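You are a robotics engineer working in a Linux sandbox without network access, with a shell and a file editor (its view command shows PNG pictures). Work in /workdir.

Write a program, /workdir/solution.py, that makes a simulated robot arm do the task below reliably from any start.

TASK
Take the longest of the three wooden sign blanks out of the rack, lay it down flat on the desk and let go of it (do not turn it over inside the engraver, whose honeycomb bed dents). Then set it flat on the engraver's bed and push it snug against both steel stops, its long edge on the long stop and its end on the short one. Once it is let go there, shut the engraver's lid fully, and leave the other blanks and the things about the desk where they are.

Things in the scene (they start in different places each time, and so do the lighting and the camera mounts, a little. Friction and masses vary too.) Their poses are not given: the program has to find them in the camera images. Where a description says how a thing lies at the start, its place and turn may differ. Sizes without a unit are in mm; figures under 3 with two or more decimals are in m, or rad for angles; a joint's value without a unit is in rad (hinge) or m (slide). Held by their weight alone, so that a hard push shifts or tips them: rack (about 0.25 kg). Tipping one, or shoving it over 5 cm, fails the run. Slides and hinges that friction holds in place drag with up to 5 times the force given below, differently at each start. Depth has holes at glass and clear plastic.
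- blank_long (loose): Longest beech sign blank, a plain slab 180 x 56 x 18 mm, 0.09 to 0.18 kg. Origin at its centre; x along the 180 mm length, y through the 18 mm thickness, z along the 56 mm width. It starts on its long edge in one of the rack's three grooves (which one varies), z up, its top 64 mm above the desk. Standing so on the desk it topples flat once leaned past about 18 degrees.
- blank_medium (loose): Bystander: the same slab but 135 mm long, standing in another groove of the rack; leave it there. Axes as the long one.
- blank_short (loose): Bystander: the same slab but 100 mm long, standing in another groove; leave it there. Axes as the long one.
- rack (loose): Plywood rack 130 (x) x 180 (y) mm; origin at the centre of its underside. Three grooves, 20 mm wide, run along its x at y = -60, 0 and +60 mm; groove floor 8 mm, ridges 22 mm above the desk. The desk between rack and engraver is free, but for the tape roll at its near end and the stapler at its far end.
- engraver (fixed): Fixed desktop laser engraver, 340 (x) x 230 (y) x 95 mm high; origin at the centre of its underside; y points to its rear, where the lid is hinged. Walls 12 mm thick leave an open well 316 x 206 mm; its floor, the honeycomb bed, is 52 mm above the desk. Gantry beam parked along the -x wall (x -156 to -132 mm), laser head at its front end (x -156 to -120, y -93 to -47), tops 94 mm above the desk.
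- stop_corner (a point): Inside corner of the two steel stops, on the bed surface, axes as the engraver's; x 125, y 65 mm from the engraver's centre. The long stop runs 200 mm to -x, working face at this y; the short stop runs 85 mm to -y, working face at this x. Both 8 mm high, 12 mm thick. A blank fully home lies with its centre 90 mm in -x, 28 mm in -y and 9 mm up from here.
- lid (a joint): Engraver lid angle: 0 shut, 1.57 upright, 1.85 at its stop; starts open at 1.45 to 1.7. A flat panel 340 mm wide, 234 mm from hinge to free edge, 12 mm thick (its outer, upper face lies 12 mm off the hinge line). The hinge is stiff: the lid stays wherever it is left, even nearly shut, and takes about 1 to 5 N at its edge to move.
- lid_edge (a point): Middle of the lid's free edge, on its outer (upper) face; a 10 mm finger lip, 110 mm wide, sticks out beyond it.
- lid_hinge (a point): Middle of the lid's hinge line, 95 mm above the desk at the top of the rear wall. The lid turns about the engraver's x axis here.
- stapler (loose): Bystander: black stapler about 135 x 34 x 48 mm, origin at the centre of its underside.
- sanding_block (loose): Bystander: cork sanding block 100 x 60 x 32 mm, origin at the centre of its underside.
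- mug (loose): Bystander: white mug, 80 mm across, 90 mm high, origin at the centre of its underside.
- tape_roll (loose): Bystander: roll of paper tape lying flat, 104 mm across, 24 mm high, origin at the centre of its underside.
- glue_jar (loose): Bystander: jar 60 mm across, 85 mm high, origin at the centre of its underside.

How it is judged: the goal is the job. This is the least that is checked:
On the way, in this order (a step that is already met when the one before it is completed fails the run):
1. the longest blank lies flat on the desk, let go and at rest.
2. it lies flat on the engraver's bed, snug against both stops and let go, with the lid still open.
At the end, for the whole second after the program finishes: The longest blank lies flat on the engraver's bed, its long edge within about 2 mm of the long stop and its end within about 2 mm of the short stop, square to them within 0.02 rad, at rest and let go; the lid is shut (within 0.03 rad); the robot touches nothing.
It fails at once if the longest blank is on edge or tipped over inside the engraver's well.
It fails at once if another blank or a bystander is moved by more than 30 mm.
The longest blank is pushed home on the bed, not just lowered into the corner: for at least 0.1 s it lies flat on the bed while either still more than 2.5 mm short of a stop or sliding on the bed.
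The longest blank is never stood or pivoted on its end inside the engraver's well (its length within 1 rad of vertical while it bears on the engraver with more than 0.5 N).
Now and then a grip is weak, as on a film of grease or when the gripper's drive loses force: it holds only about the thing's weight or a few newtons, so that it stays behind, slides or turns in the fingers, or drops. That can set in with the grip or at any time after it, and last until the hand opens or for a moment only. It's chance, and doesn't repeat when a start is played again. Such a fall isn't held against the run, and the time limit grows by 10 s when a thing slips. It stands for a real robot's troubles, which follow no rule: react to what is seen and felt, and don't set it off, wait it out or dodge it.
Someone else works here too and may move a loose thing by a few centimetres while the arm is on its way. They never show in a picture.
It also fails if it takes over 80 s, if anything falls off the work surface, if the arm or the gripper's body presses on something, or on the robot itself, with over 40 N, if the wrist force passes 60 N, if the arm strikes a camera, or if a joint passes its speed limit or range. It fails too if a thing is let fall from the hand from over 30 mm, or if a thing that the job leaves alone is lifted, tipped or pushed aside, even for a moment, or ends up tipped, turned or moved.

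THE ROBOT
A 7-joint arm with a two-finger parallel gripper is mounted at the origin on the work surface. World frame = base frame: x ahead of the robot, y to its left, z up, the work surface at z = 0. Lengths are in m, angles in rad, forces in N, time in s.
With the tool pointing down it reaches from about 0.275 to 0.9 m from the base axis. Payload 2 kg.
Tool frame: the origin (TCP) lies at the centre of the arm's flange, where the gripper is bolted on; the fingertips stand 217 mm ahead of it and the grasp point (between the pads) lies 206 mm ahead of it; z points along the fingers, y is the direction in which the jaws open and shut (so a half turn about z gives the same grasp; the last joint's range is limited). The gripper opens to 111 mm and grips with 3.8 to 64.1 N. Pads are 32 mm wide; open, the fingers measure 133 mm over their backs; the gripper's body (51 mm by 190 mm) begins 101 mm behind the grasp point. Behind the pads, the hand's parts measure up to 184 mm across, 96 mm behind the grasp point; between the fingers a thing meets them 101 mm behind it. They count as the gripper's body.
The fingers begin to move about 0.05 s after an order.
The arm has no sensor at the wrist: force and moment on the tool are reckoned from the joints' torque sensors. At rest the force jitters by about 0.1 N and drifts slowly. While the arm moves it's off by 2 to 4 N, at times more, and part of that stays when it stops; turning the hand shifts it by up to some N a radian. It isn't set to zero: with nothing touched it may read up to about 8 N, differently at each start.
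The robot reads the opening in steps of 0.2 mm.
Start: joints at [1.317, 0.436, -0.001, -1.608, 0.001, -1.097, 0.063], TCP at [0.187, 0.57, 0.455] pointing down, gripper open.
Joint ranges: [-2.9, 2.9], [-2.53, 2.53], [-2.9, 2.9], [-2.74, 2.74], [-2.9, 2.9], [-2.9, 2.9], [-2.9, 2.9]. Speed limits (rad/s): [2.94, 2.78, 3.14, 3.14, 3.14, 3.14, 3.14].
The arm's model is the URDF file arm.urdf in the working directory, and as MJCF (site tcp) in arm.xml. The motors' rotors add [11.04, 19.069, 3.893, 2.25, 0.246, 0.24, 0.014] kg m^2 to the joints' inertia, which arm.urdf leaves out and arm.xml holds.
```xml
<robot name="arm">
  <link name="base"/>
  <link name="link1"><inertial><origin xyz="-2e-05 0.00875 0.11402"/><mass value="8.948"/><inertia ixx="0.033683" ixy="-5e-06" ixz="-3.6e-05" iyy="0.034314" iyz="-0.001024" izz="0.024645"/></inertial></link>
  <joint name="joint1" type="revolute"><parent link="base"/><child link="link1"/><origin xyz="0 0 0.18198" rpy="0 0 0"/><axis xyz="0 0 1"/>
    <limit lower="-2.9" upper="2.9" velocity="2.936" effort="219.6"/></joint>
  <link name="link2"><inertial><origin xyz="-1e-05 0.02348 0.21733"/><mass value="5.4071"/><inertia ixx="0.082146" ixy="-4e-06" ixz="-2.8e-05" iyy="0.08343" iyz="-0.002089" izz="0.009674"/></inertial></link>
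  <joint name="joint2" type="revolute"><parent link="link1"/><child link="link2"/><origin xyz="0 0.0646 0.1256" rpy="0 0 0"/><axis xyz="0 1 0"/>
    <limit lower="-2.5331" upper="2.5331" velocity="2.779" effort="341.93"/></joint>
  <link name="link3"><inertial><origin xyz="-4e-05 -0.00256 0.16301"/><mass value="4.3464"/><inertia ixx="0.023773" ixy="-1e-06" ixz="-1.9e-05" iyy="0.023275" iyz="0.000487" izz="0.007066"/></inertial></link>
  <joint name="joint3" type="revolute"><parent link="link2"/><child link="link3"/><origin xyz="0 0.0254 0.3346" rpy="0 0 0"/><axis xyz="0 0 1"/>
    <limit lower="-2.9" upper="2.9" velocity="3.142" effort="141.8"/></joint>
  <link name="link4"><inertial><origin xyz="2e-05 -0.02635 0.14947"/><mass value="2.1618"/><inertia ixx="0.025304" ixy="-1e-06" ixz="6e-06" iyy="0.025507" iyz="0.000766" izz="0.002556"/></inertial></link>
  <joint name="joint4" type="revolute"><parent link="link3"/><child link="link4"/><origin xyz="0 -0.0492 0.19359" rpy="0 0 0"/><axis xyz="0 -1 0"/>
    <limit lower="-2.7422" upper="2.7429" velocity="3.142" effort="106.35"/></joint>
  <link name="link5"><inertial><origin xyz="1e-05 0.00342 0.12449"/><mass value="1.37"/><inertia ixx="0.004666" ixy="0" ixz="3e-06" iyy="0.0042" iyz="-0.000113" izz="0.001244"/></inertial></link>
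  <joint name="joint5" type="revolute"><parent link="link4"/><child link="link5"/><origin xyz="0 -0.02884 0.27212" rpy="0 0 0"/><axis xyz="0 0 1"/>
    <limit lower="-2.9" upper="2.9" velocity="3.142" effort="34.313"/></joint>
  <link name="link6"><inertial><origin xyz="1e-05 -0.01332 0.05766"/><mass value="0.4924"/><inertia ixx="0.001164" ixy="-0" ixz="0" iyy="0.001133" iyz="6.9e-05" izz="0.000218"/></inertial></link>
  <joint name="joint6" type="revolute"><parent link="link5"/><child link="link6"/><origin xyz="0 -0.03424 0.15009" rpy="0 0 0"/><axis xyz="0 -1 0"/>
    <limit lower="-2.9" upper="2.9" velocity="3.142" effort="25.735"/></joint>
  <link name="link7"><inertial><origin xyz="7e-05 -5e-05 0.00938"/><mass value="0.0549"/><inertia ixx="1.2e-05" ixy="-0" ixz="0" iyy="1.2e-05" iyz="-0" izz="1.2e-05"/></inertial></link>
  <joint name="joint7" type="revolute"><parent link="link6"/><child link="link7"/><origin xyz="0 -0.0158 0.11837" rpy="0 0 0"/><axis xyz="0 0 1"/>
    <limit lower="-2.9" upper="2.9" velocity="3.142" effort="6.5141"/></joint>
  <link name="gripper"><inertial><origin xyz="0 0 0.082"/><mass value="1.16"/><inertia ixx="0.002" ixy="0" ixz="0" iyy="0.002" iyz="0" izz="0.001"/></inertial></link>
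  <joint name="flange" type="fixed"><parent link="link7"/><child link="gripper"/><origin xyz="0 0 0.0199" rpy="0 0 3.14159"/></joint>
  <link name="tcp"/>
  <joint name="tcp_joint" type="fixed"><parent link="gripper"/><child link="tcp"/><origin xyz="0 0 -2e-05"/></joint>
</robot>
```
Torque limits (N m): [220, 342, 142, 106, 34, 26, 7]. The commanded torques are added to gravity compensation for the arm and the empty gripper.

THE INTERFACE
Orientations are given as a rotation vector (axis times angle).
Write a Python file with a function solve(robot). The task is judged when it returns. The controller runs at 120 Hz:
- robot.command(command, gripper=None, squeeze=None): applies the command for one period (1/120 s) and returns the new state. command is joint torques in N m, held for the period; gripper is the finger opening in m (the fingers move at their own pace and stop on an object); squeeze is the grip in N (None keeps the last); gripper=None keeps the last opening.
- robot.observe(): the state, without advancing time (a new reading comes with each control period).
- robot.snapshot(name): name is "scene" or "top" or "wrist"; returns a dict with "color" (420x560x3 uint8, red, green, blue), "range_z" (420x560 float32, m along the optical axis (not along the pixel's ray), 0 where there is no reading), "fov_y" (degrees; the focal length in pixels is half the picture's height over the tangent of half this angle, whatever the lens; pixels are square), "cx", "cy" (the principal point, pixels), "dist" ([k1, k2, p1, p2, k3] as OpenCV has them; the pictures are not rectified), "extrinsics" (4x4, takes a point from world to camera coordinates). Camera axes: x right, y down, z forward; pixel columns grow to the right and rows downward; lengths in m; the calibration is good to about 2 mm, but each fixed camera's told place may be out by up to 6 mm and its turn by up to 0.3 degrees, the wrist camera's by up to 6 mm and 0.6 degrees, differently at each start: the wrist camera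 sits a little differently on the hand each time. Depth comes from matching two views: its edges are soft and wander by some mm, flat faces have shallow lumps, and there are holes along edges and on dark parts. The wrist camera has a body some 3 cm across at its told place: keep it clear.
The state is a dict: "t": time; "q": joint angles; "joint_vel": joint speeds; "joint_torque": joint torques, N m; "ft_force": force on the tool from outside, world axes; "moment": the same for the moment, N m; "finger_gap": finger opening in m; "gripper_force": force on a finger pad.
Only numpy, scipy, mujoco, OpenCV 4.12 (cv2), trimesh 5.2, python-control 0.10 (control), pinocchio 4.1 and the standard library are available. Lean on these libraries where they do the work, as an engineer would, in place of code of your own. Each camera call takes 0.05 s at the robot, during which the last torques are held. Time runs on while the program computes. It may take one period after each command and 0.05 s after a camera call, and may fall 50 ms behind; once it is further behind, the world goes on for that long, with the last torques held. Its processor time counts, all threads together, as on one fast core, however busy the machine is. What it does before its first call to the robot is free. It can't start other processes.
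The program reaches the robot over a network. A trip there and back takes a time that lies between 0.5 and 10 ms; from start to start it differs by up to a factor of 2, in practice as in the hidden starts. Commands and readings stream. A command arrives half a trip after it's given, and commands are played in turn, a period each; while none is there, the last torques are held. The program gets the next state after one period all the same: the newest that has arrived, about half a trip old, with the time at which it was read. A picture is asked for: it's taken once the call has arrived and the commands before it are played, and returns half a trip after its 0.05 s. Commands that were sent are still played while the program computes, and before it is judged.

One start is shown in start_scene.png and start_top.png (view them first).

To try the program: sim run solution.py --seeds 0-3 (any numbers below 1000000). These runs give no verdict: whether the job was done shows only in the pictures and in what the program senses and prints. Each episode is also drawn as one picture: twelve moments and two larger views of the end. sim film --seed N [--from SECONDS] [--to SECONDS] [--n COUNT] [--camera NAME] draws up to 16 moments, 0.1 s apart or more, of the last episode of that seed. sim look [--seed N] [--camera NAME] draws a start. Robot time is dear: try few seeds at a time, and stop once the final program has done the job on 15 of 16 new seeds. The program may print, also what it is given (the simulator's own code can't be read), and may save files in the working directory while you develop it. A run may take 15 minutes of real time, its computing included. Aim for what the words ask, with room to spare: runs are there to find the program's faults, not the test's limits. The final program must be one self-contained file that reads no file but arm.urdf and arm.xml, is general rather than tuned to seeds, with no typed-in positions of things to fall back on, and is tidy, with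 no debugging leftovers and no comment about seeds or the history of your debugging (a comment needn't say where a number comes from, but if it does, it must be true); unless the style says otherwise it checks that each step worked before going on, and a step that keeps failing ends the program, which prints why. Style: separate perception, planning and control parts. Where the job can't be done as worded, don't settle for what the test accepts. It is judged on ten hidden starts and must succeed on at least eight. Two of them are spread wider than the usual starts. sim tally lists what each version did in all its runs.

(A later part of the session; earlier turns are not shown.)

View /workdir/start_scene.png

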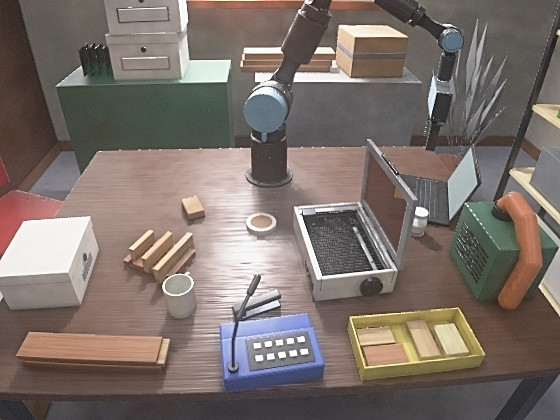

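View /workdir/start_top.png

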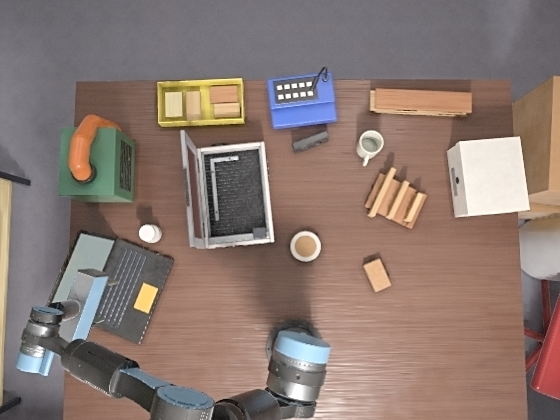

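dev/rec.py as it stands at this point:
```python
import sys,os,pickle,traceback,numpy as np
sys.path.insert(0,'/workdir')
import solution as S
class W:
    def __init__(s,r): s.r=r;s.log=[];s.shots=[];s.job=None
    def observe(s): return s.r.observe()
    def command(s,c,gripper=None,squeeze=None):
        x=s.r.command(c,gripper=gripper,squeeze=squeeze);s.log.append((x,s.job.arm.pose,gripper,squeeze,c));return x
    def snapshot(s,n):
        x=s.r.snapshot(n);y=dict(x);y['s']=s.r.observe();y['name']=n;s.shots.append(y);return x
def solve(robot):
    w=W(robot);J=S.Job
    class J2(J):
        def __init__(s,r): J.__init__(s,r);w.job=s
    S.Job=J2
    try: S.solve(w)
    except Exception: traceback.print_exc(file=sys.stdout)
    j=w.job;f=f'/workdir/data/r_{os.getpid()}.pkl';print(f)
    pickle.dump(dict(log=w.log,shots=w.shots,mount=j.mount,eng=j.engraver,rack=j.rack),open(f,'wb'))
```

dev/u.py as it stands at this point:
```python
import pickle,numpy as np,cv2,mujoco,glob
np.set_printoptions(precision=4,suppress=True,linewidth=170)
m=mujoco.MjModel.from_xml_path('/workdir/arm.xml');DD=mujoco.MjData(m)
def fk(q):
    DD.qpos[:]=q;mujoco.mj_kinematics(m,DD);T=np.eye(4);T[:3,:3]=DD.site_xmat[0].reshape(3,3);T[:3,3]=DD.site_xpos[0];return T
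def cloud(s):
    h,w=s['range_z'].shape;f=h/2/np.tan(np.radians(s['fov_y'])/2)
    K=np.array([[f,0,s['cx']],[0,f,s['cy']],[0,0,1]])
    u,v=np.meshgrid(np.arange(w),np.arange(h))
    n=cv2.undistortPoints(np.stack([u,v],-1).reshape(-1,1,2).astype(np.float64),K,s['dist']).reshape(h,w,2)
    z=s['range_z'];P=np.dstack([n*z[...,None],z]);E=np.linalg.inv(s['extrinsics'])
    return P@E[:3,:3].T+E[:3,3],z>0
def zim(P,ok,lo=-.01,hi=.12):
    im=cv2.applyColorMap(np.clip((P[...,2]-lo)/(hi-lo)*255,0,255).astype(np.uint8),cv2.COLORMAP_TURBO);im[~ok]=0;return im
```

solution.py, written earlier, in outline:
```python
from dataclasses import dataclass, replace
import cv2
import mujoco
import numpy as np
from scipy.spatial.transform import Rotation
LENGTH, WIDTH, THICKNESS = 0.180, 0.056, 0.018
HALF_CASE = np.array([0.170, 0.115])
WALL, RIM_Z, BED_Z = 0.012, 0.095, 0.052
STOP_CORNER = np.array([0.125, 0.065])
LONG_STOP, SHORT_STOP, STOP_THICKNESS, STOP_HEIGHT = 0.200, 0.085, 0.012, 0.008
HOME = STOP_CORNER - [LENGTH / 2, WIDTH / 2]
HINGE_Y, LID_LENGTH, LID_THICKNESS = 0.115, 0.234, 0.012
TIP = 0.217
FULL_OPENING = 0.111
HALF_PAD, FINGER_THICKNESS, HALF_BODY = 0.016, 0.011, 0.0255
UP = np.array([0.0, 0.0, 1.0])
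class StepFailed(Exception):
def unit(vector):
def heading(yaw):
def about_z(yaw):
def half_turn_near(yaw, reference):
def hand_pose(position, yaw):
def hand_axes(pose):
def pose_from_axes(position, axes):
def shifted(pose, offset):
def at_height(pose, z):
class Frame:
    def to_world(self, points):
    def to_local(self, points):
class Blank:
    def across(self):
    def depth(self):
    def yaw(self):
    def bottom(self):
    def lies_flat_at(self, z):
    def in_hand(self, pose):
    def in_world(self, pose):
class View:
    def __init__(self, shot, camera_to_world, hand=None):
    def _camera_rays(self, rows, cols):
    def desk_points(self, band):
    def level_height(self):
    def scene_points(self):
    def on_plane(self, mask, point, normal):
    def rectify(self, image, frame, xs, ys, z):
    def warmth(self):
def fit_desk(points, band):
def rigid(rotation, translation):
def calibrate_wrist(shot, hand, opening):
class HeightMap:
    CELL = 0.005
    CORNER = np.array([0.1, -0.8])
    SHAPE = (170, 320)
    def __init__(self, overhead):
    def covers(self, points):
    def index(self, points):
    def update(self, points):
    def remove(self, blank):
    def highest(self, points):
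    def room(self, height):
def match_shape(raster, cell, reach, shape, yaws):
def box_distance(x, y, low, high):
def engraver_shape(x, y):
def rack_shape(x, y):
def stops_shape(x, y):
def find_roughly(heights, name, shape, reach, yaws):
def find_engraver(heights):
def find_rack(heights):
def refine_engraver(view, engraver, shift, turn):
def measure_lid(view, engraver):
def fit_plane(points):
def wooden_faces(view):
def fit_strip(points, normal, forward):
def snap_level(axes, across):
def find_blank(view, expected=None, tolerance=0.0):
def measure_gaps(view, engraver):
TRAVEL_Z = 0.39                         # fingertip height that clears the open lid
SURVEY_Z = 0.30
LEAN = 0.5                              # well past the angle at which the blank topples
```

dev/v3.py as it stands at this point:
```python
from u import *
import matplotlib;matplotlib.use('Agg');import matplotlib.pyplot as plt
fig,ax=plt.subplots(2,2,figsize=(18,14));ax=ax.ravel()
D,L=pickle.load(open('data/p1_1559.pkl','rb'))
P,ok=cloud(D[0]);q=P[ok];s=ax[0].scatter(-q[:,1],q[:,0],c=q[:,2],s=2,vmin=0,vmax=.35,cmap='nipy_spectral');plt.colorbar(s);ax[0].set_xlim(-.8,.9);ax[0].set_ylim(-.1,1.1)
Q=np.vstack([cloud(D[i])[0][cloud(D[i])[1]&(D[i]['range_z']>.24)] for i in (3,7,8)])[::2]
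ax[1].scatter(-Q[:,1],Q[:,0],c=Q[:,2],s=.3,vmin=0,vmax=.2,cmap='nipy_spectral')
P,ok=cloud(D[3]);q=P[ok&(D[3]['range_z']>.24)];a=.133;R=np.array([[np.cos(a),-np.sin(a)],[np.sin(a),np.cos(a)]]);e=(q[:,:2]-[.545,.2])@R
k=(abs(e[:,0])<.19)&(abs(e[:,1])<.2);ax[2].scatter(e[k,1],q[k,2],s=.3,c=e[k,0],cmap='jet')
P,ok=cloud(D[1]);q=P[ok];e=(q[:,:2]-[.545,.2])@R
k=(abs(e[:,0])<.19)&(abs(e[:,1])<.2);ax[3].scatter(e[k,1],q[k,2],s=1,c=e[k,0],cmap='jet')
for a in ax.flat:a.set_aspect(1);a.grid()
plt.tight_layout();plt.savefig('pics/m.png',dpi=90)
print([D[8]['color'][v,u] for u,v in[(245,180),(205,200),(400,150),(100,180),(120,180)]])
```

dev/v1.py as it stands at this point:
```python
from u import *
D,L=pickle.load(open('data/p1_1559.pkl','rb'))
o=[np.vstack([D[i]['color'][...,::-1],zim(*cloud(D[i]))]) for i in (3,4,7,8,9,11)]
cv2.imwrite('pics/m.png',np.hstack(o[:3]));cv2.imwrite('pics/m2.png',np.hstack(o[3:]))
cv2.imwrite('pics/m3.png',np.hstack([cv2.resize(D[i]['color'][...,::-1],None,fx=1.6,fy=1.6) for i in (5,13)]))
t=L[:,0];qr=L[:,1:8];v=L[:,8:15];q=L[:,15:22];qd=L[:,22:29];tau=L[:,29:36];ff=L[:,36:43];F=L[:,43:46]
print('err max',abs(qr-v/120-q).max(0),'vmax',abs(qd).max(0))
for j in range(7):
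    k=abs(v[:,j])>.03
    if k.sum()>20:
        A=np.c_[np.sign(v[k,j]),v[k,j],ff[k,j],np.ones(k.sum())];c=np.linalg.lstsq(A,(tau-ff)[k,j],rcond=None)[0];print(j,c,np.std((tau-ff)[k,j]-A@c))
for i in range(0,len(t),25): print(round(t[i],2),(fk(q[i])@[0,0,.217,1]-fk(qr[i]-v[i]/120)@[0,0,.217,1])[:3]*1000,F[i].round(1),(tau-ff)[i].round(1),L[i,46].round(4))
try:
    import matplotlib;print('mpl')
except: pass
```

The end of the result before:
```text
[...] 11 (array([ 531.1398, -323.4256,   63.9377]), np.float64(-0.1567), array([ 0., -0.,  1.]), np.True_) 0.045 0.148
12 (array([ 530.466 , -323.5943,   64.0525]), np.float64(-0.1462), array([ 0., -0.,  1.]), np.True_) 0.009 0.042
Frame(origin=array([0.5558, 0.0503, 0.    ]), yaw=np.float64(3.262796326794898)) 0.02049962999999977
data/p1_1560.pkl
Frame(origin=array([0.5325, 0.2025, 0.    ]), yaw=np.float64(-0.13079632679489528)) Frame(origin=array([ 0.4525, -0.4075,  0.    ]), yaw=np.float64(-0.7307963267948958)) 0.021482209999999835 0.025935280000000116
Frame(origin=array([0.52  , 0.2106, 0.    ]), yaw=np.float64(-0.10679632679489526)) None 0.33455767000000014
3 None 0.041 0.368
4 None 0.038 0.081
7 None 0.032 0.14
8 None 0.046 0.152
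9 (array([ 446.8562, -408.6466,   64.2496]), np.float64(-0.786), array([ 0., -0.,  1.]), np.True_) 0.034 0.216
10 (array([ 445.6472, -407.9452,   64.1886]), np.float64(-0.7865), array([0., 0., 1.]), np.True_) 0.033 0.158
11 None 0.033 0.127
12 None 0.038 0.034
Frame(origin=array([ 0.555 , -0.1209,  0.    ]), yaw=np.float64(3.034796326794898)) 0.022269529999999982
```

```bash
cd /workdir; sim run dev/rec.py --seeds 1-2
```

```text
seed 1: ran (45.83 s, 0.55 s of it while the program computed)
  peaks (forces smoothed over 0.04 s; joint_speed as a share of its limit): {'wrist_N': 16.48, 'joint_speed': 0.64}
  printed:
    [  2.4 s] engraver found, lid at 1.60 rad
    [  7.3 s] blank lifted, 0 mm of slip
    [ 12.7 s] blank let go on the desk
    [ 16.7 s] blank lifted, 0 mm of slip
    [ 19.7 s] blank let go on the bed
    [ 25.1 s] DBG push 0.531407714748857
    [ 27.8 s] DBG push -0.048109577067459844
    [ 28.9 s] gaps to the stops 0.7 and 0.2 mm, skew 0.001 rad
    [ 34.1 s] DBG push 0.7084327710108386
    [ 36.5 s] DBG push -0.07870881043486622
    [ 37.6 s] gaps to the stops 0.7 and -0.3 mm, skew 0.007 rad
    [ 42.5 s] DBG drag 4.953505031565221
    [ 43.2 s] DBG lid z 0.10719916479727123
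    [ 44.1 s] lid at 0.001 rad
    [ 44.1 s] done: the blank is home and the lid is shut
    /workdir/data/r_4355.pkl
seed 2: ran (36.9 s, 0.48 s of it while the program computed)
  peaks (forces smoothed over 0.04 s; joint_speed as a share of its limit): {'wrist_N': 15.65, 'joint_speed': 0.76}
  printed:
    [  2.4 s] engraver found, lid at 1.61 rad
    [  7.6 s] blank lifted, 1 mm of slip
    [ 12.3 s] blank let go on the desk
    [ 16.1 s] blank lifted, 0 mm of slip
    [ 19.5 s] blank let go on the bed
    [ 24.8 s] DBG push 0.764512216622342
    [ 27.6 s] DBG push 0.5859129580073399
    [ 28.6 s] gaps to the stops -0.3 and -0.2 mm, skew 0.000 rad
    [ 33.5 s] DBG drag 4.277279702112724
    [ 34.3 s] DBG lid z 0.10734759826948642
    [ 35.2 s] lid at 0.002 rad
    [ 35.2 s] done: the blank is home and the lid is shut
    /workdir/data/r_4354.pkl
seed 1 drawn, picture: /workdir/pics/film_6_1.png
seed 2 drawn, picture: /workdir/pics/film_6_2.png
2 run
```

View /workdir/pics/film_6_1.png

```bash
cd /workdir; sim film --seed 1 --from 9.8 --to 12.8 --n 16 --camera scene; cat > dev/shots.py <<'E'
import sys;sys.path.insert(0,'/workdir')
from u import *
import solution as S
r=pickle.load(open(sys.argv[1],'rb'));ims=[]
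sel=[int(a) for a in sys.argv[2:]]
for i,d in enumerate(r['shots']):
    if d['name']!='wrist' or (sel and i not in sel):continue
    T=fk(d['s']['q']);hand=S.pose_from_axes((T@[0,0,.217,1])[:3],T[:3,:3])
    v=S.View(d,S.rigid(T[:3,:3],hand[:3])@r['mount'],hand);v.level_height();im=d['color'][...,::-1].copy();print(i,round(d['s']['t'],1),hand)
    for m_,p,n in S.wooden_faces(v):
        s=S.fit_strip(v.on_plane(m_,p,n),n,T[:3,0])
        if s and s[2]>.09 and p[2]<.3:print('    ',p,n,m_.sum(),np.array(s[2:]))
        cv2.drawContours(im,cv2.findContours(m_.astype(np.uint8),cv2.RETR_LIST,cv2.CHAIN_APPROX_NONE)[0],-1,(0,255,0))
    cv2.putText(im,f"{i} t={d['s']['t']:.1f}",(10,400),0,.8,(0,255,255),2);ims.append(im)
n=4 if len(ims)>6 else 3
while len(ims)%n:ims.append(ims[0]*0)
im=np.vstack([np.hstack(ims[i:i+n]) for i in range(0,len(ims),n)])
cv2.imwrite('pics/m.png',cv2.resize(im,None,fx=3/n,fy=3/n,interpolation=cv2.INTER_AREA))
E
python dev/shots.py data/r_4355.pkl
```

View /workdir/pics/m.png

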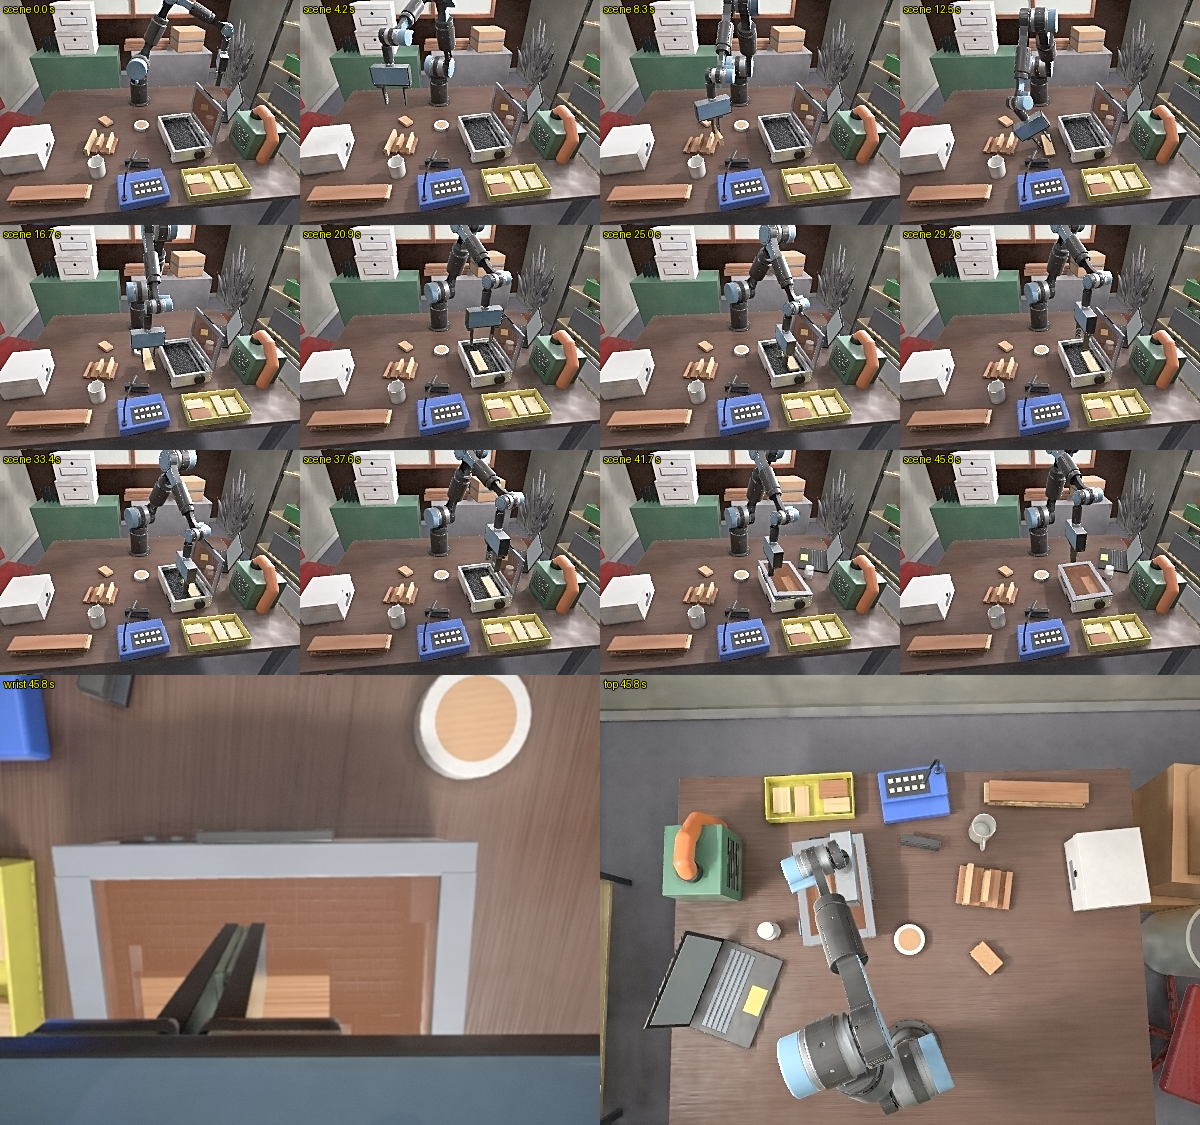

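```text
picture: /workdir/pics/part_0_1.png
1 2.4 [ 0.5347  0.2324  0.3899  0.0004 -0.      0.1085]
     [ 0.5487 -0.1861  0.0218] [ 0.0063 -0.0057  1.    ] 1294 [0.1252 0.0257]
2 4.1 [ 0.4944 -0.2514  0.2999  0.0002  0.0006 -0.1308]
     [ 0.5364 -0.3242  0.0638] [-0.0115 -0.039   0.9992] 2049 [0.1754 0.0136]
     [ 0.5506 -0.2063  0.064 ] [-0.0025 -0.0159  0.9999] 1708 [0.1272 0.0153]
     [ 0.5451 -0.2328  0.0219] [-0.001   0.0087  1.    ] 3429 [0.1265 0.0373]
     [ 0.5363 -0.2951  0.0221] [0.0017 0.0011 1.    ] 3627 [0.1266 0.04  ]
     [ 0.5313 -0.3482  0.0215] [-0.0082 -0.0573  0.9983] 1068 [0.1222 0.0123]
     [ 0.5426 -0.2652  0.0638] [-0.0129 -0.0404  0.9991] 968 [0.0913 0.0117]
3 5.0 [ 0.5294 -0.3224  0.0797  0.0002  0.0012 -0.1627]
     [ 0.5523 -0.3273  0.064 ] [-0.0014 -0.01    0.9999] 7550 [0.1422 0.0166]
     [ 0.5578 -0.3474  0.0219] [ 0.0038 -0.0022  1.    ] 3883 [0.1272 0.0189]
     [ 0.5479 -0.2939  0.0221] [0.0011 0.0031 1.    ] 7832 [0.1276 0.0337]
     [ 0.5596 -0.2084  0.0642] [-0.0023 -0.0119  0.9999] 5344 [0.1075 0.0181]
     [ 0.5651 -0.229   0.0221] [-0.0004  0.0041  1.    ] 6434 [0.1127 0.0245]
4 7.3 [ 0.5301 -0.3238  0.1226 -0.0003  0.0001 -0.1505]
     [ 0.5699 -0.3296  0.1436] [-0.0007 -0.0058  1.    ] 8498 [0.1172 0.0166]
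     [ 0.5535 -0.2069  0.0641] [-0.0024 -0.0176  0.9998] 5137 [0.1304 0.0188]
     [ 0.5411 -0.3462  0.0219] [-0.0016  0.004   1.    ] 3294 [0.1287 0.0171]
     [ 0.5513 -0.2277  0.022 ] [-0.0007  0.0082  1.    ] 6101 [0.1276 0.0278]
5 9.2 [ 0.5698 -0.0213  0.1221  0.0002 -0.0013  0.8946]
     [0.5948 0.0102 0.1432] [ 0.009  -0.0087  0.9999] 8248 [0.1178 0.0163]
6 13.8 [0.5488 0.0221 0.1702 0.0003 0.0002 0.1127]
     [0.5633 0.0235 0.0178] [-0.0007  0.0024  1.    ] 11921 [0.1759 0.054 ]
     [ 0.5536 -0.1862  0.0219] [0.0028 0.0141 0.9999] 3678 [0.128  0.0252]
     [ 0.5515 -0.2037  0.0642] [-0.0012  0.0056  1.    ] 3371 [0.1294 0.0186]
     [ 0.5347 -0.2531  0.0224] [0.0051 0.0402 0.9992] 1146 [0.1039 0.0121]
7 14.5 [ 0.5583  0.0231  0.0337 -0.0004  0.0013  0.1082]
     [0.5811 0.0251 0.0179] [0.0001 0.0005 1.    ] 24882 [0.1406 0.0545]
8 16.7 [ 0.5584  0.0228  0.0812 -0.0001 -0.0001  0.1068]
     [0.5896 0.026  0.0962] [-0.      0.0001  1.    ] 29425 [0.1227 0.0542]
     [ 0.5502 -0.1843  0.0219] [0.0035 0.0121 0.9999] 4427 [0.1133 0.0256]
9 18.3 [ 0.5515  0.2164  0.12    0.0001 -0.0003  0.1088]
     [0.5825 0.2195 0.1351] [-0.0001 -0.0009  1.    ] 29376 [0.1224 0.0541]
10 20.8 [ 0.5516  0.2165  0.2     0.0004 -0.0002  0.1088]
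     [0.5801 0.1787 0.0495] [-0.0003  0.0068  1.    ] 2958 [0.1376 0.0199]
     [0.556  0.2167 0.07  ] [0.0001 0.0014 1.    ] 13229 [0.1765 0.0536]
11 28.9 [ 0.5654  0.2765  0.2203  0.0006 -0.0013 -1.4643]
     [0.7934 0.2722 0.0468] [-0.0817  0.0077  0.9966] 1343 [0.1882 0.0064]
     [0.528  0.2416 0.0494] [ 0.0025 -0.0016  1.    ] 2794 [0.1763 0.017 ]
     [0.5644 0.2817 0.07  ] [ 0.0013 -0.0008  1.    ] 11797 [0.1757 0.0553]
12 31.0 [ 0.5516  0.2162  0.2    -0.0002 -0.0001  0.1104]
     [0.5696 0.2832 0.07  ] [-0.0019 -0.001   1.    ] 14087 [0.1786 0.0548]
     [0.6057 0.2515 0.0493] [ 0.0034 -0.0503  0.9987] 1714 [0.1036 0.0138]
13 37.6 [ 0.5655  0.2765  0.2204  0.0007 -0.0015 -1.4626]
     [0.7935 0.2736 0.0468] [-0.108   0.0085  0.9941] 1356 [0.1971 0.0064]
     [0.5301 0.2421 0.0493] [ 0.0013 -0.007   1.    ] 1965 [0.1464 0.0147]
     [0.5649 0.2822 0.07  ] [ 0.0014 -0.001   1.    ] 11929 [0.1762 0.0557]
14 44.1 [ 0.5417  0.1687  0.2397  0.0022 -0.0002 -1.4615]
     [0.7937 0.2622 0.0428] [ 0.0825 -0.1004  0.9915] 749 [0.1524 0.0057]
```

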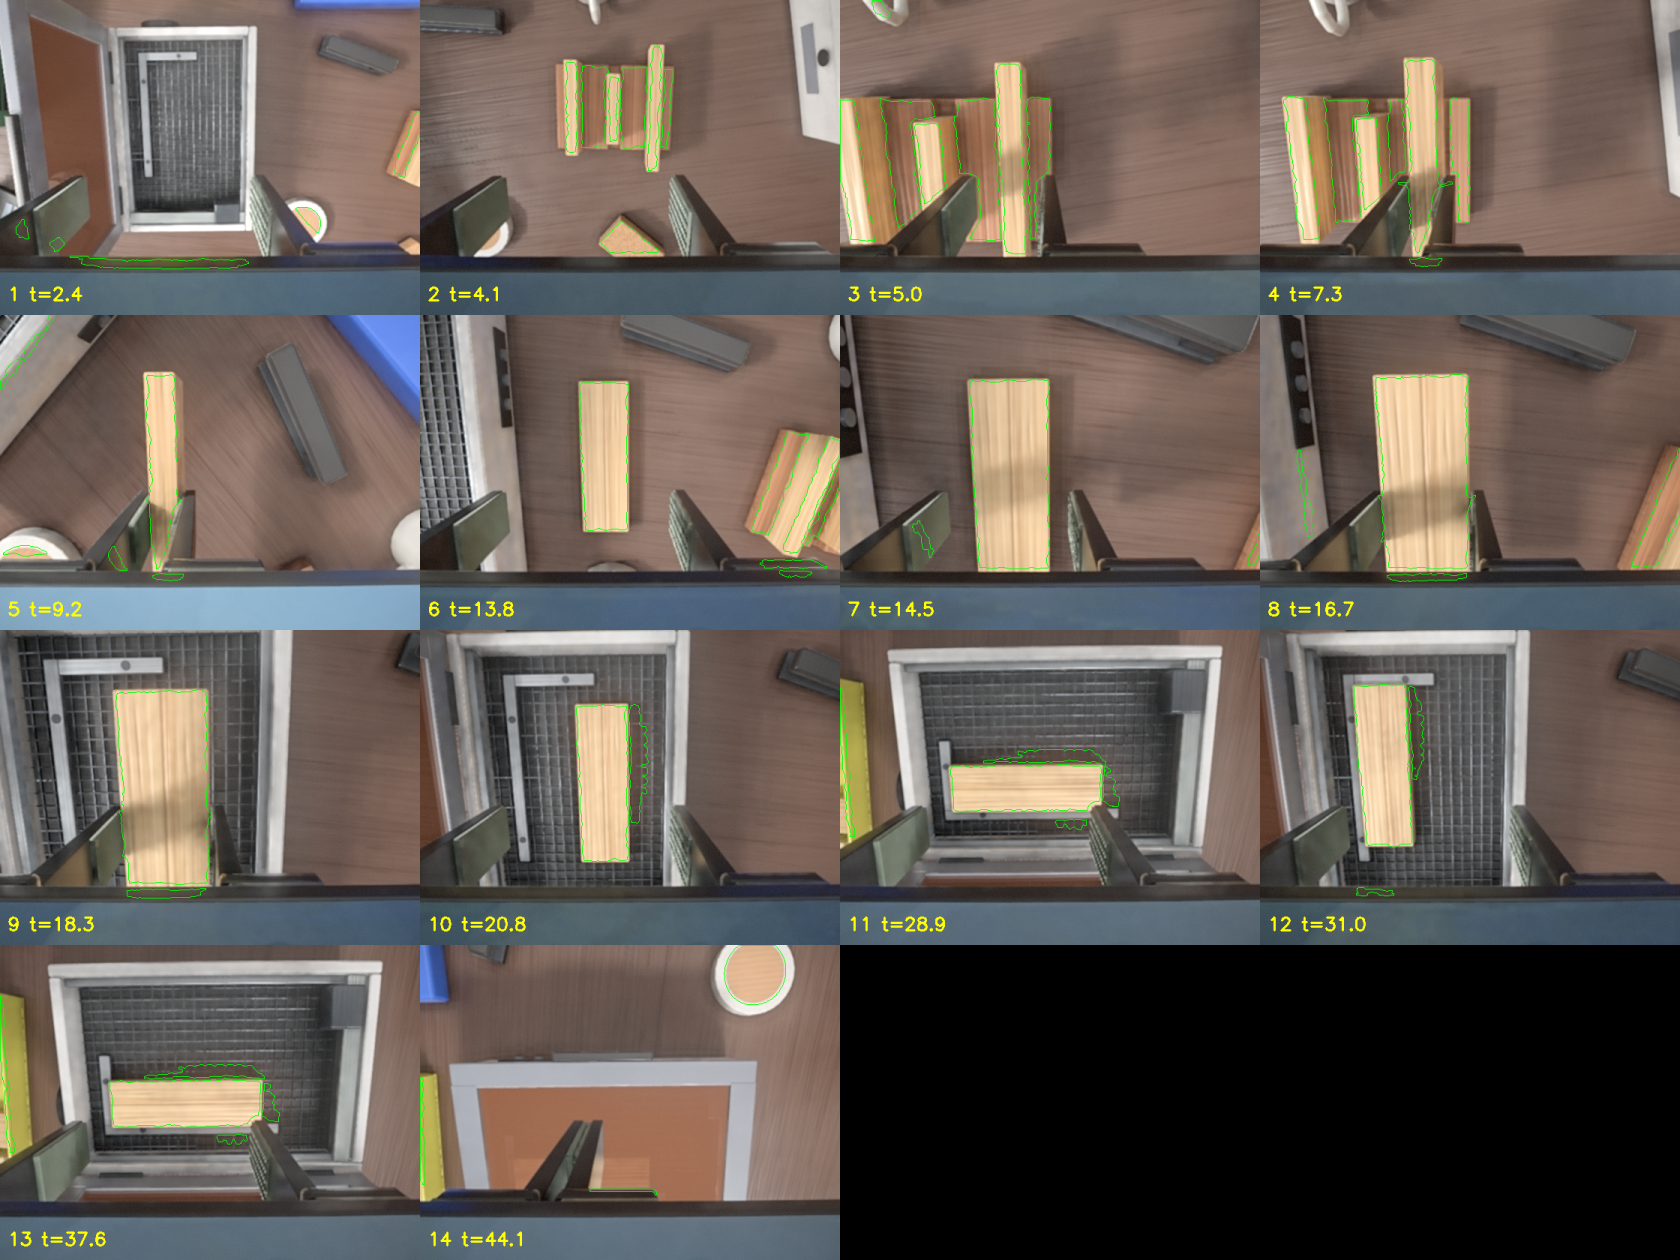

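```bash
cd /workdir; cat > dev/map.py <<'E'
import sys;sys.path.insert(0,'/workdir')
from u import *
import solution as S
import matplotlib;matplotlib.use('Agg');import matplotlib.pyplot as plt
r=pickle.load(open(sys.argv[1],'rb'));D=r['shots']
H=S.HeightMap(S.View(D[0],np.linalg.inv(D[0]['extrinsics'])))
fig,ax=plt.subplots(3,2,figsize=(18,14));ax=ax.ravel()
for i in range(6):
    d=D[i]
    if i:
        T=fk(d['s']['q']);hand=S.pose_from_axes((T@[0,0,.217,1])[:3],T[:3,:3])
        v=S.View(d,S.rigid(T[:3,:3],hand[:3])@r['mount'],hand);v.level_height();H.update(v.scene_points())
    ax[i].imshow(H.z[::-1,::-1],extent=(-.8,.8,.1,.95),vmin=-.005,vmax=.1,cmap='turbo');ax[i].set_xlim(-.45,.6);ax[i].set_ylim(.25,.85)
    s=S.plan_site(H,r['eng'],r['rack']);p=s.to_world([[-.09,-.018,0],[.09,-.018,0],[.09,.058,0],[0,.058,0],[0,.19,0],[0,.058,0],[-.09,.058,0],[-.09,-.018,0]]);ax[i].plot(-p[:,1],p[:,0],'w')
plt.tight_layout();plt.savefig('pics/m.png',dpi=90)
E
python dev/map.py data/r_4355.pkl
cat > dev/log.py <<'E'
import sys;sys.path.insert(0,'/workdir')
from u import *
import solution as S
import matplotlib;matplotlib.use('Agg');import matplotlib.pyplot as plt
r=pickle.load(open(sys.argv[1],'rb'));L=r['log']
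if len(sys.argv)>2:L=[l for l in L if float(sys.argv[2])<l[0]['t']<float(sys.argv[3])]
t=np.array([l[0]['t'] for l in L]);g=lambda k:np.array([l[0][k] for l in L])
P=np.array([l[1] for l in L]);M=np.array([S.pose_from_axes((lambda T:(T@[0,0,.217,1])[:3])(fk(q)),fk(q)[:3,:3]) for q in g('q')])
fig,ax=plt.subplots(5,1,figsize=(18,14),sharex=True)
ax[0].plot(t,P[:,:3]);ax[1].plot(t[2:],(M[2:]-P[:-2])[:,:3]*1000);ax[1].plot(t[2:],(M[2:]-P[:-2])[:,5]*100,'k');ax[1].set_ylim(-5,5);ax[2].plot(t,g('ft_force'));ax[3].plot(t,g('finger_gap')*1000,t,g('gripper_force'));ax[4].plot(t,g('joint_vel'))
for a in ax:a.grid()
plt.tight_layout();plt.savefig('pics/m2.png',dpi=90)
E
python dev/log.py data/r_4354.pkl
```

View /workdir/pics/m.png

View /workdir/pics/m2.png

View /workdir/pics/part_0_1.png

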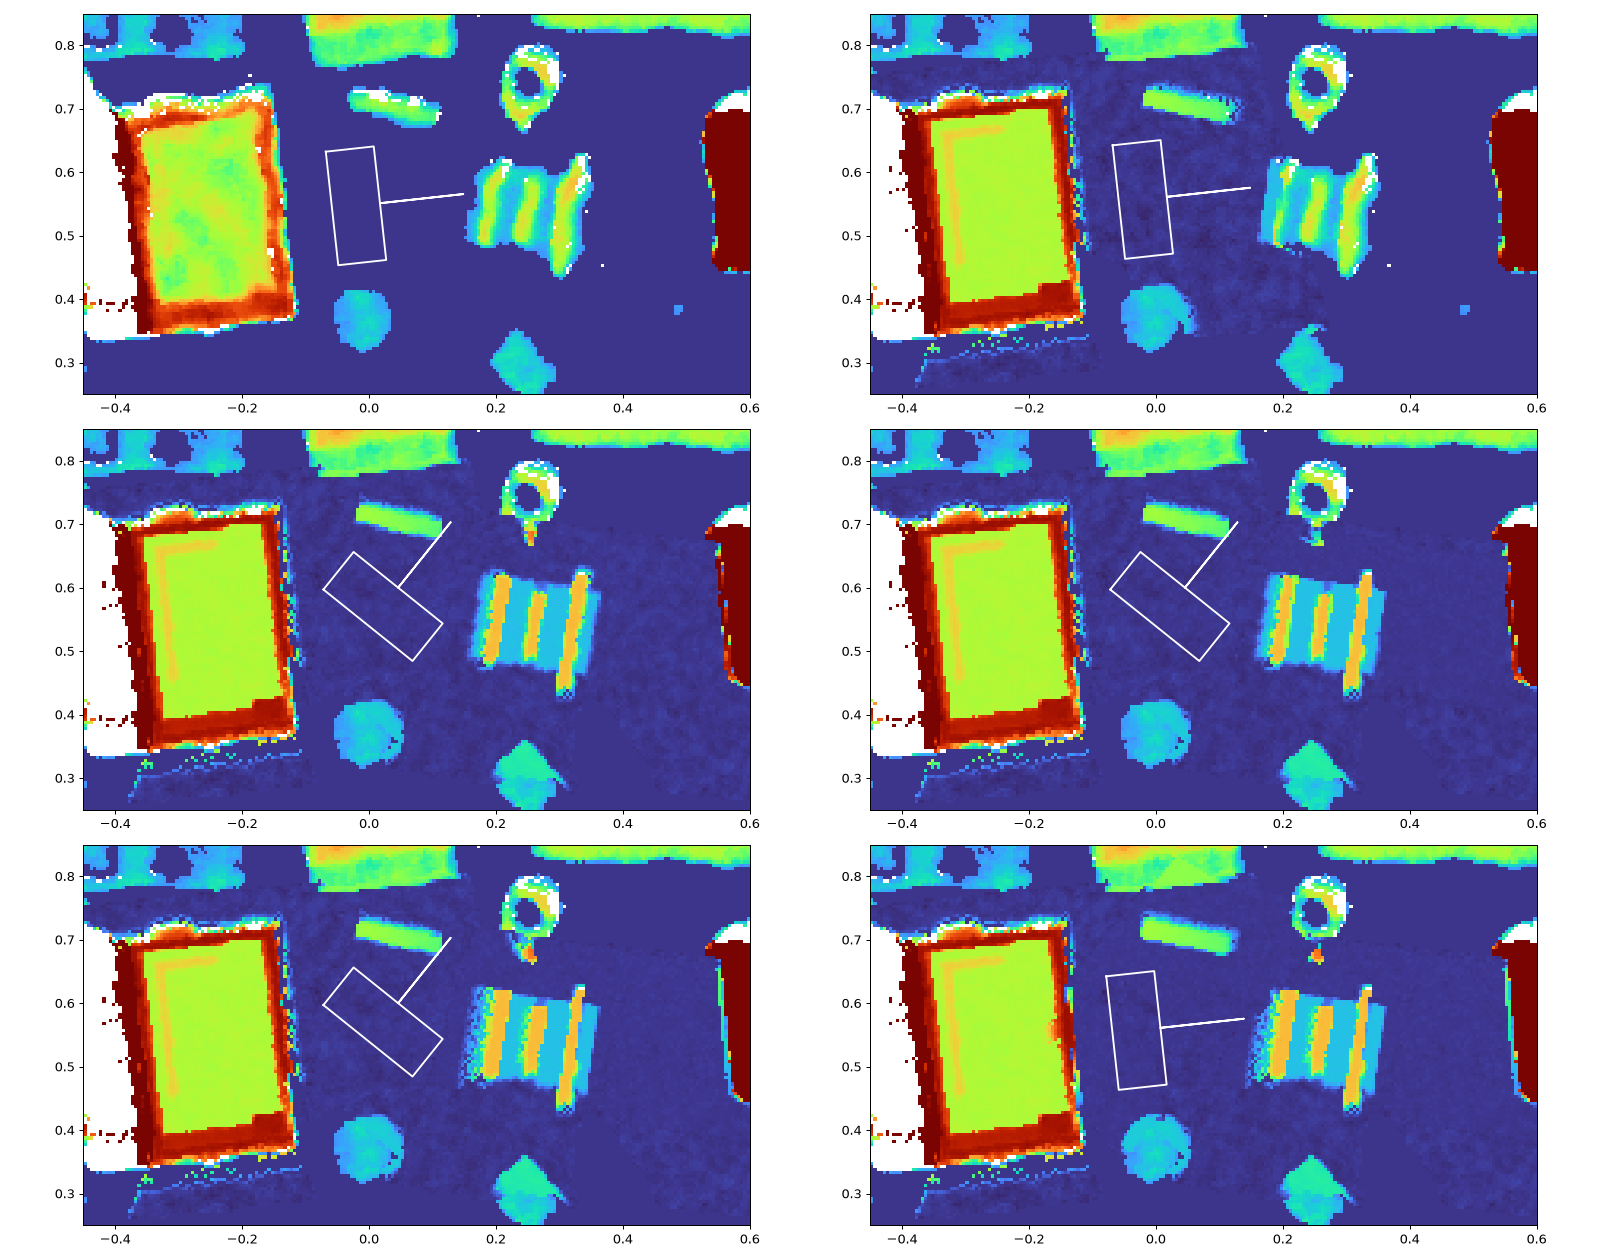

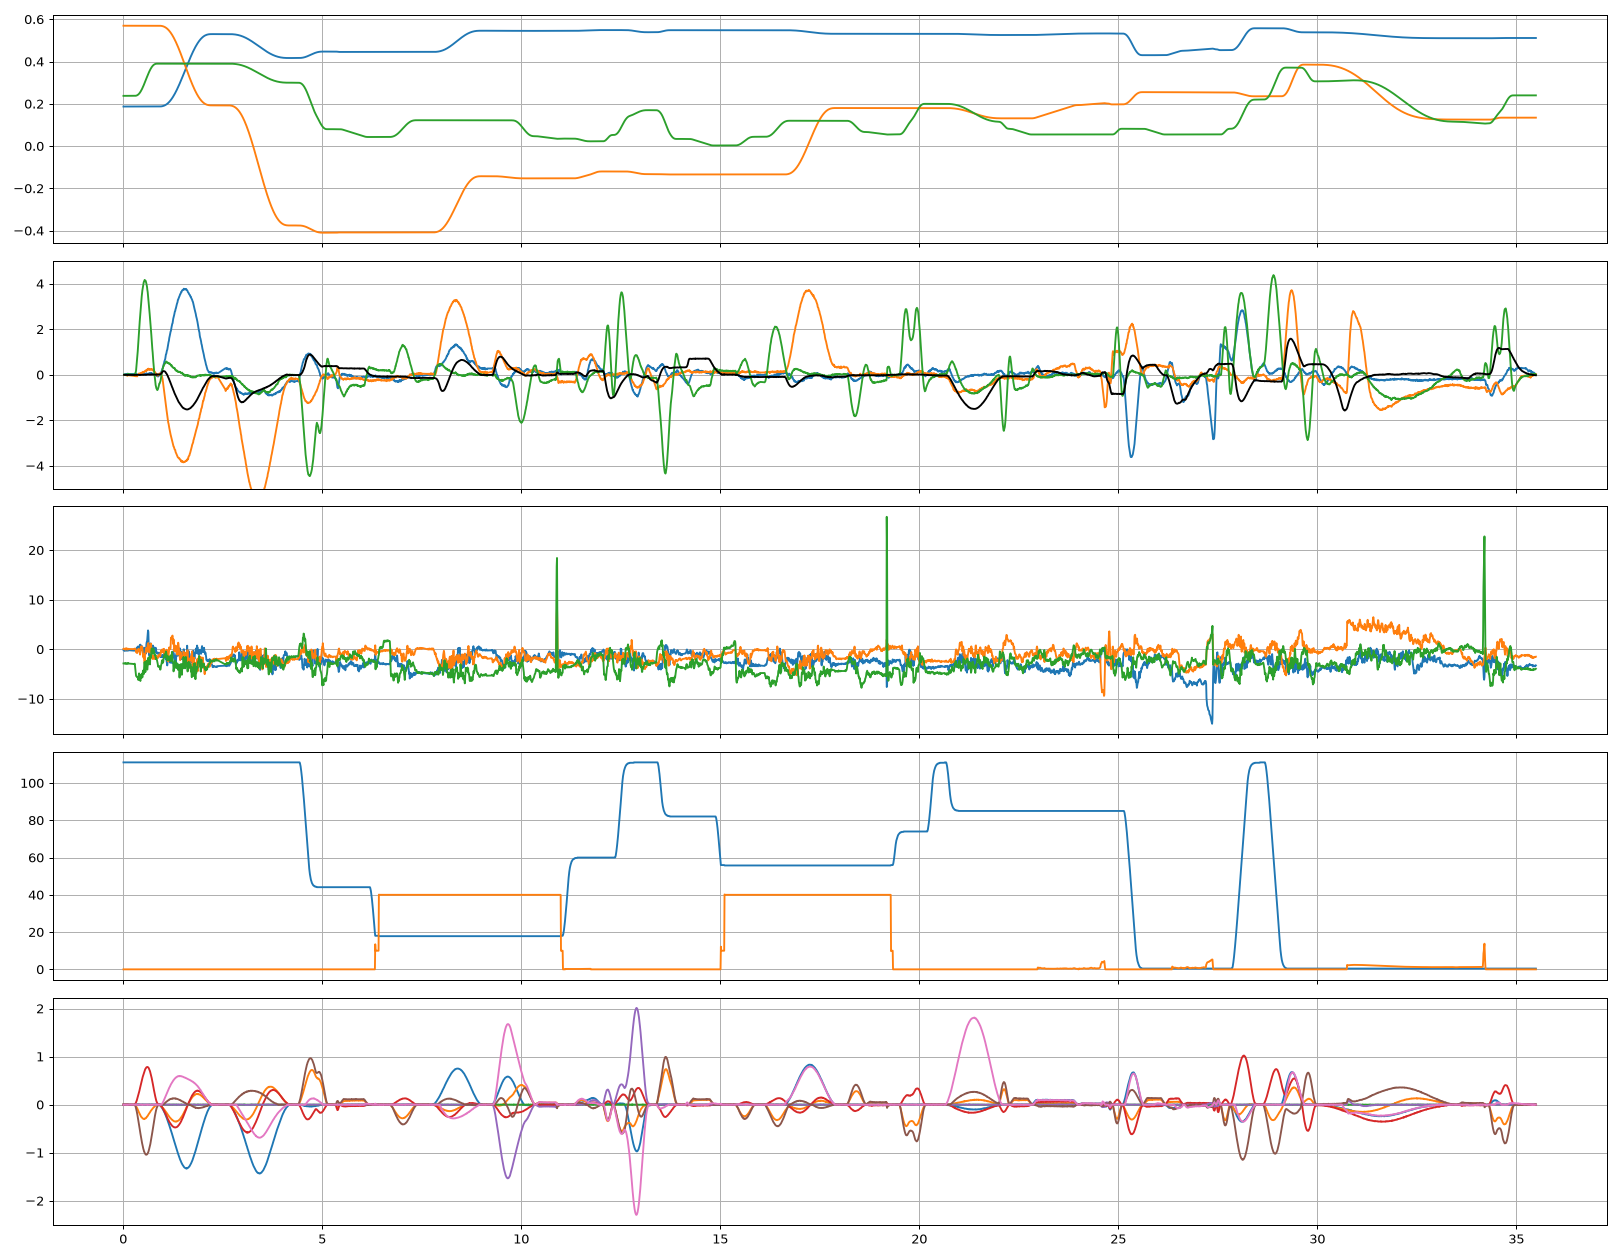

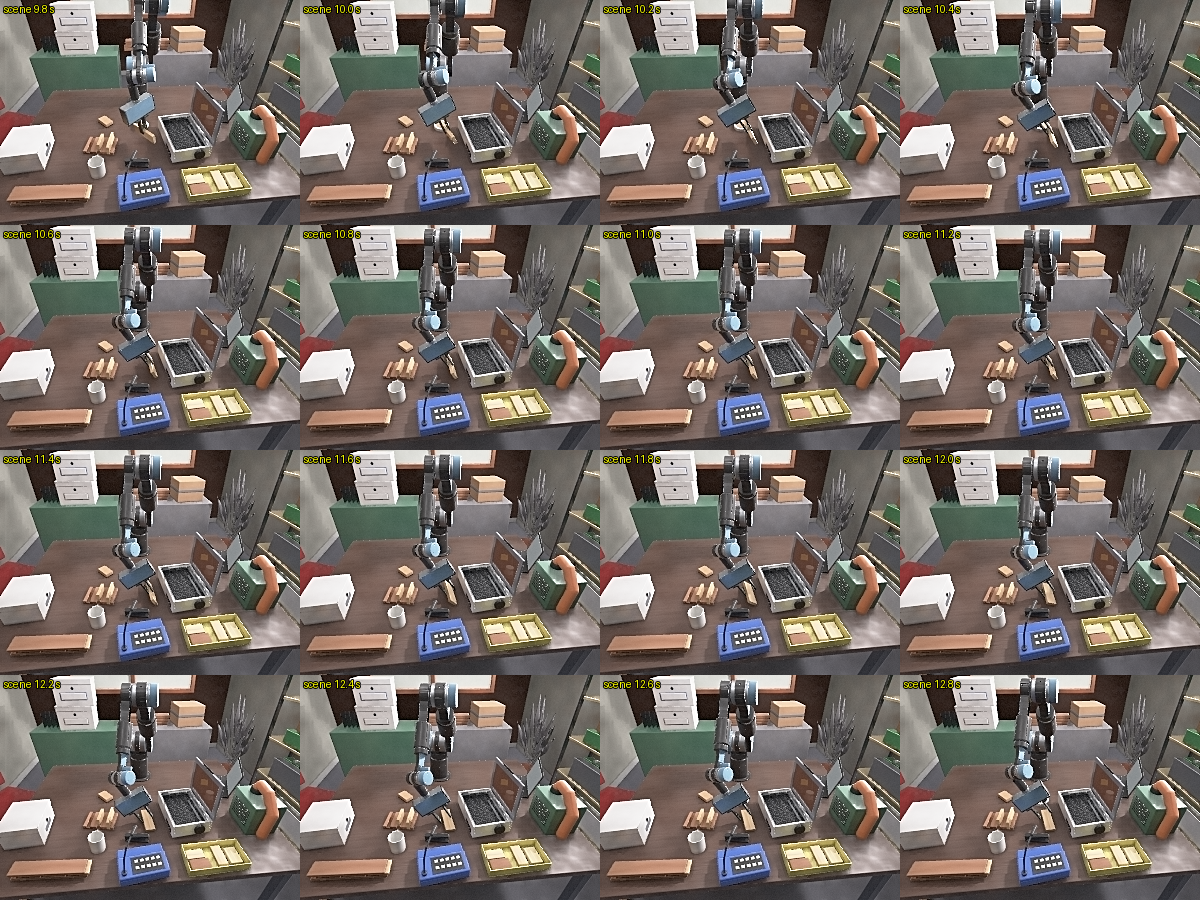

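```bash
cd /workdir; cat > dev/ik.py <<'E'
import sys;sys.path.insert(0,'/workdir')
from u import *
import solution as S
class R:
    def observe(s):return dict(q=np.array([1.317,0.436,-0.001,-1.608,0.001,-1.097,0.063]),ft_force=np.zeros(3))
def go(a,p):
    p0=a.pose
    for u in np.linspace(0,1,400):a.q=a._solve_joints(p0+u*(p-p0))
    a.pose=p
for r in (.3,.4,.5,.6,.7,.8):
  for z in (.03,.13,.36):
    a=S.Arm(R())
    try:go(a,np.array([.5,0,.3,0,0,0]));go(a,np.array([r,0,z,0,0,0]));print(r,z,a.q)
    except S.StepFailed as e:print(r,z,e)
E
python dev/ik.py
```

```text
0.3 0.03 [ 0.1281  0.3899 -0.001  -2.5199  0.0017 -0.2318  0.1256]
0.3 0.13 [ 0.1282  0.1094 -0.001  -2.4276  0.0002 -0.6046  0.1271]
0.3 0.36 [ 0.1285 -0.2103 -0.001  -2.0419 -0.0002 -1.31    0.1276]
0.4 0.03 [ 0.0961  0.4751 -0.001  -2.2862  0.0012 -0.3803  0.0941]
0.4 0.13 [ 0.0962  0.2639 -0.001  -2.2127  0.0004 -0.665   0.0949]
0.4 0.36 [ 0.0964 -0.0121 -0.001  -1.8723 -0.     -1.2814  0.0954]
0.5 0.03 [ 0.077   0.5753 -0.001  -2.0422  0.0011 -0.5241  0.0752]
0.5 0.13 [ 0.077   0.4072 -0.001  -1.979   0.0006 -0.7554  0.0757]
0.5 0.36 [ 0.0771  0.1745 -0.001  -1.666   0.0002 -1.3011  0.076 ]
0.6 0.03 [ 0.0642  0.6888 -0.001  -1.7798  0.001  -0.673   0.0626]
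0.6 0.13 [ 0.0642  0.5507 -0.001  -1.7216  0.0007 -0.8693  0.0629]
0.6 0.36 [ 0.0642  0.3593 -0.001  -1.4187  0.0004 -1.3637  0.0632]
0.7 0.03 [ 0.055   0.819  -0.001  -1.4867  0.001  -0.8359  0.0537]
0.7 0.13 [ 0.055   0.7039 -0.001  -1.4291  0.0008 -1.0086  0.0539]
0.7 0.36 [ 0.055   0.5561 -0.001  -1.1118  0.0005 -1.4736  0.0541]
0.8 0.03 [ 0.0481  0.9766 -0.001  -1.137   0.001  -1.028   0.047 ]
0.8 0.13 [ 0.0481  0.8818 -0.001  -1.073   0.0008 -1.1868  0.0471]
0.8 0.36 [ 0.0479  0.7998 -0.001  -0.6773  0.0007 -1.6646  0.0473]
```

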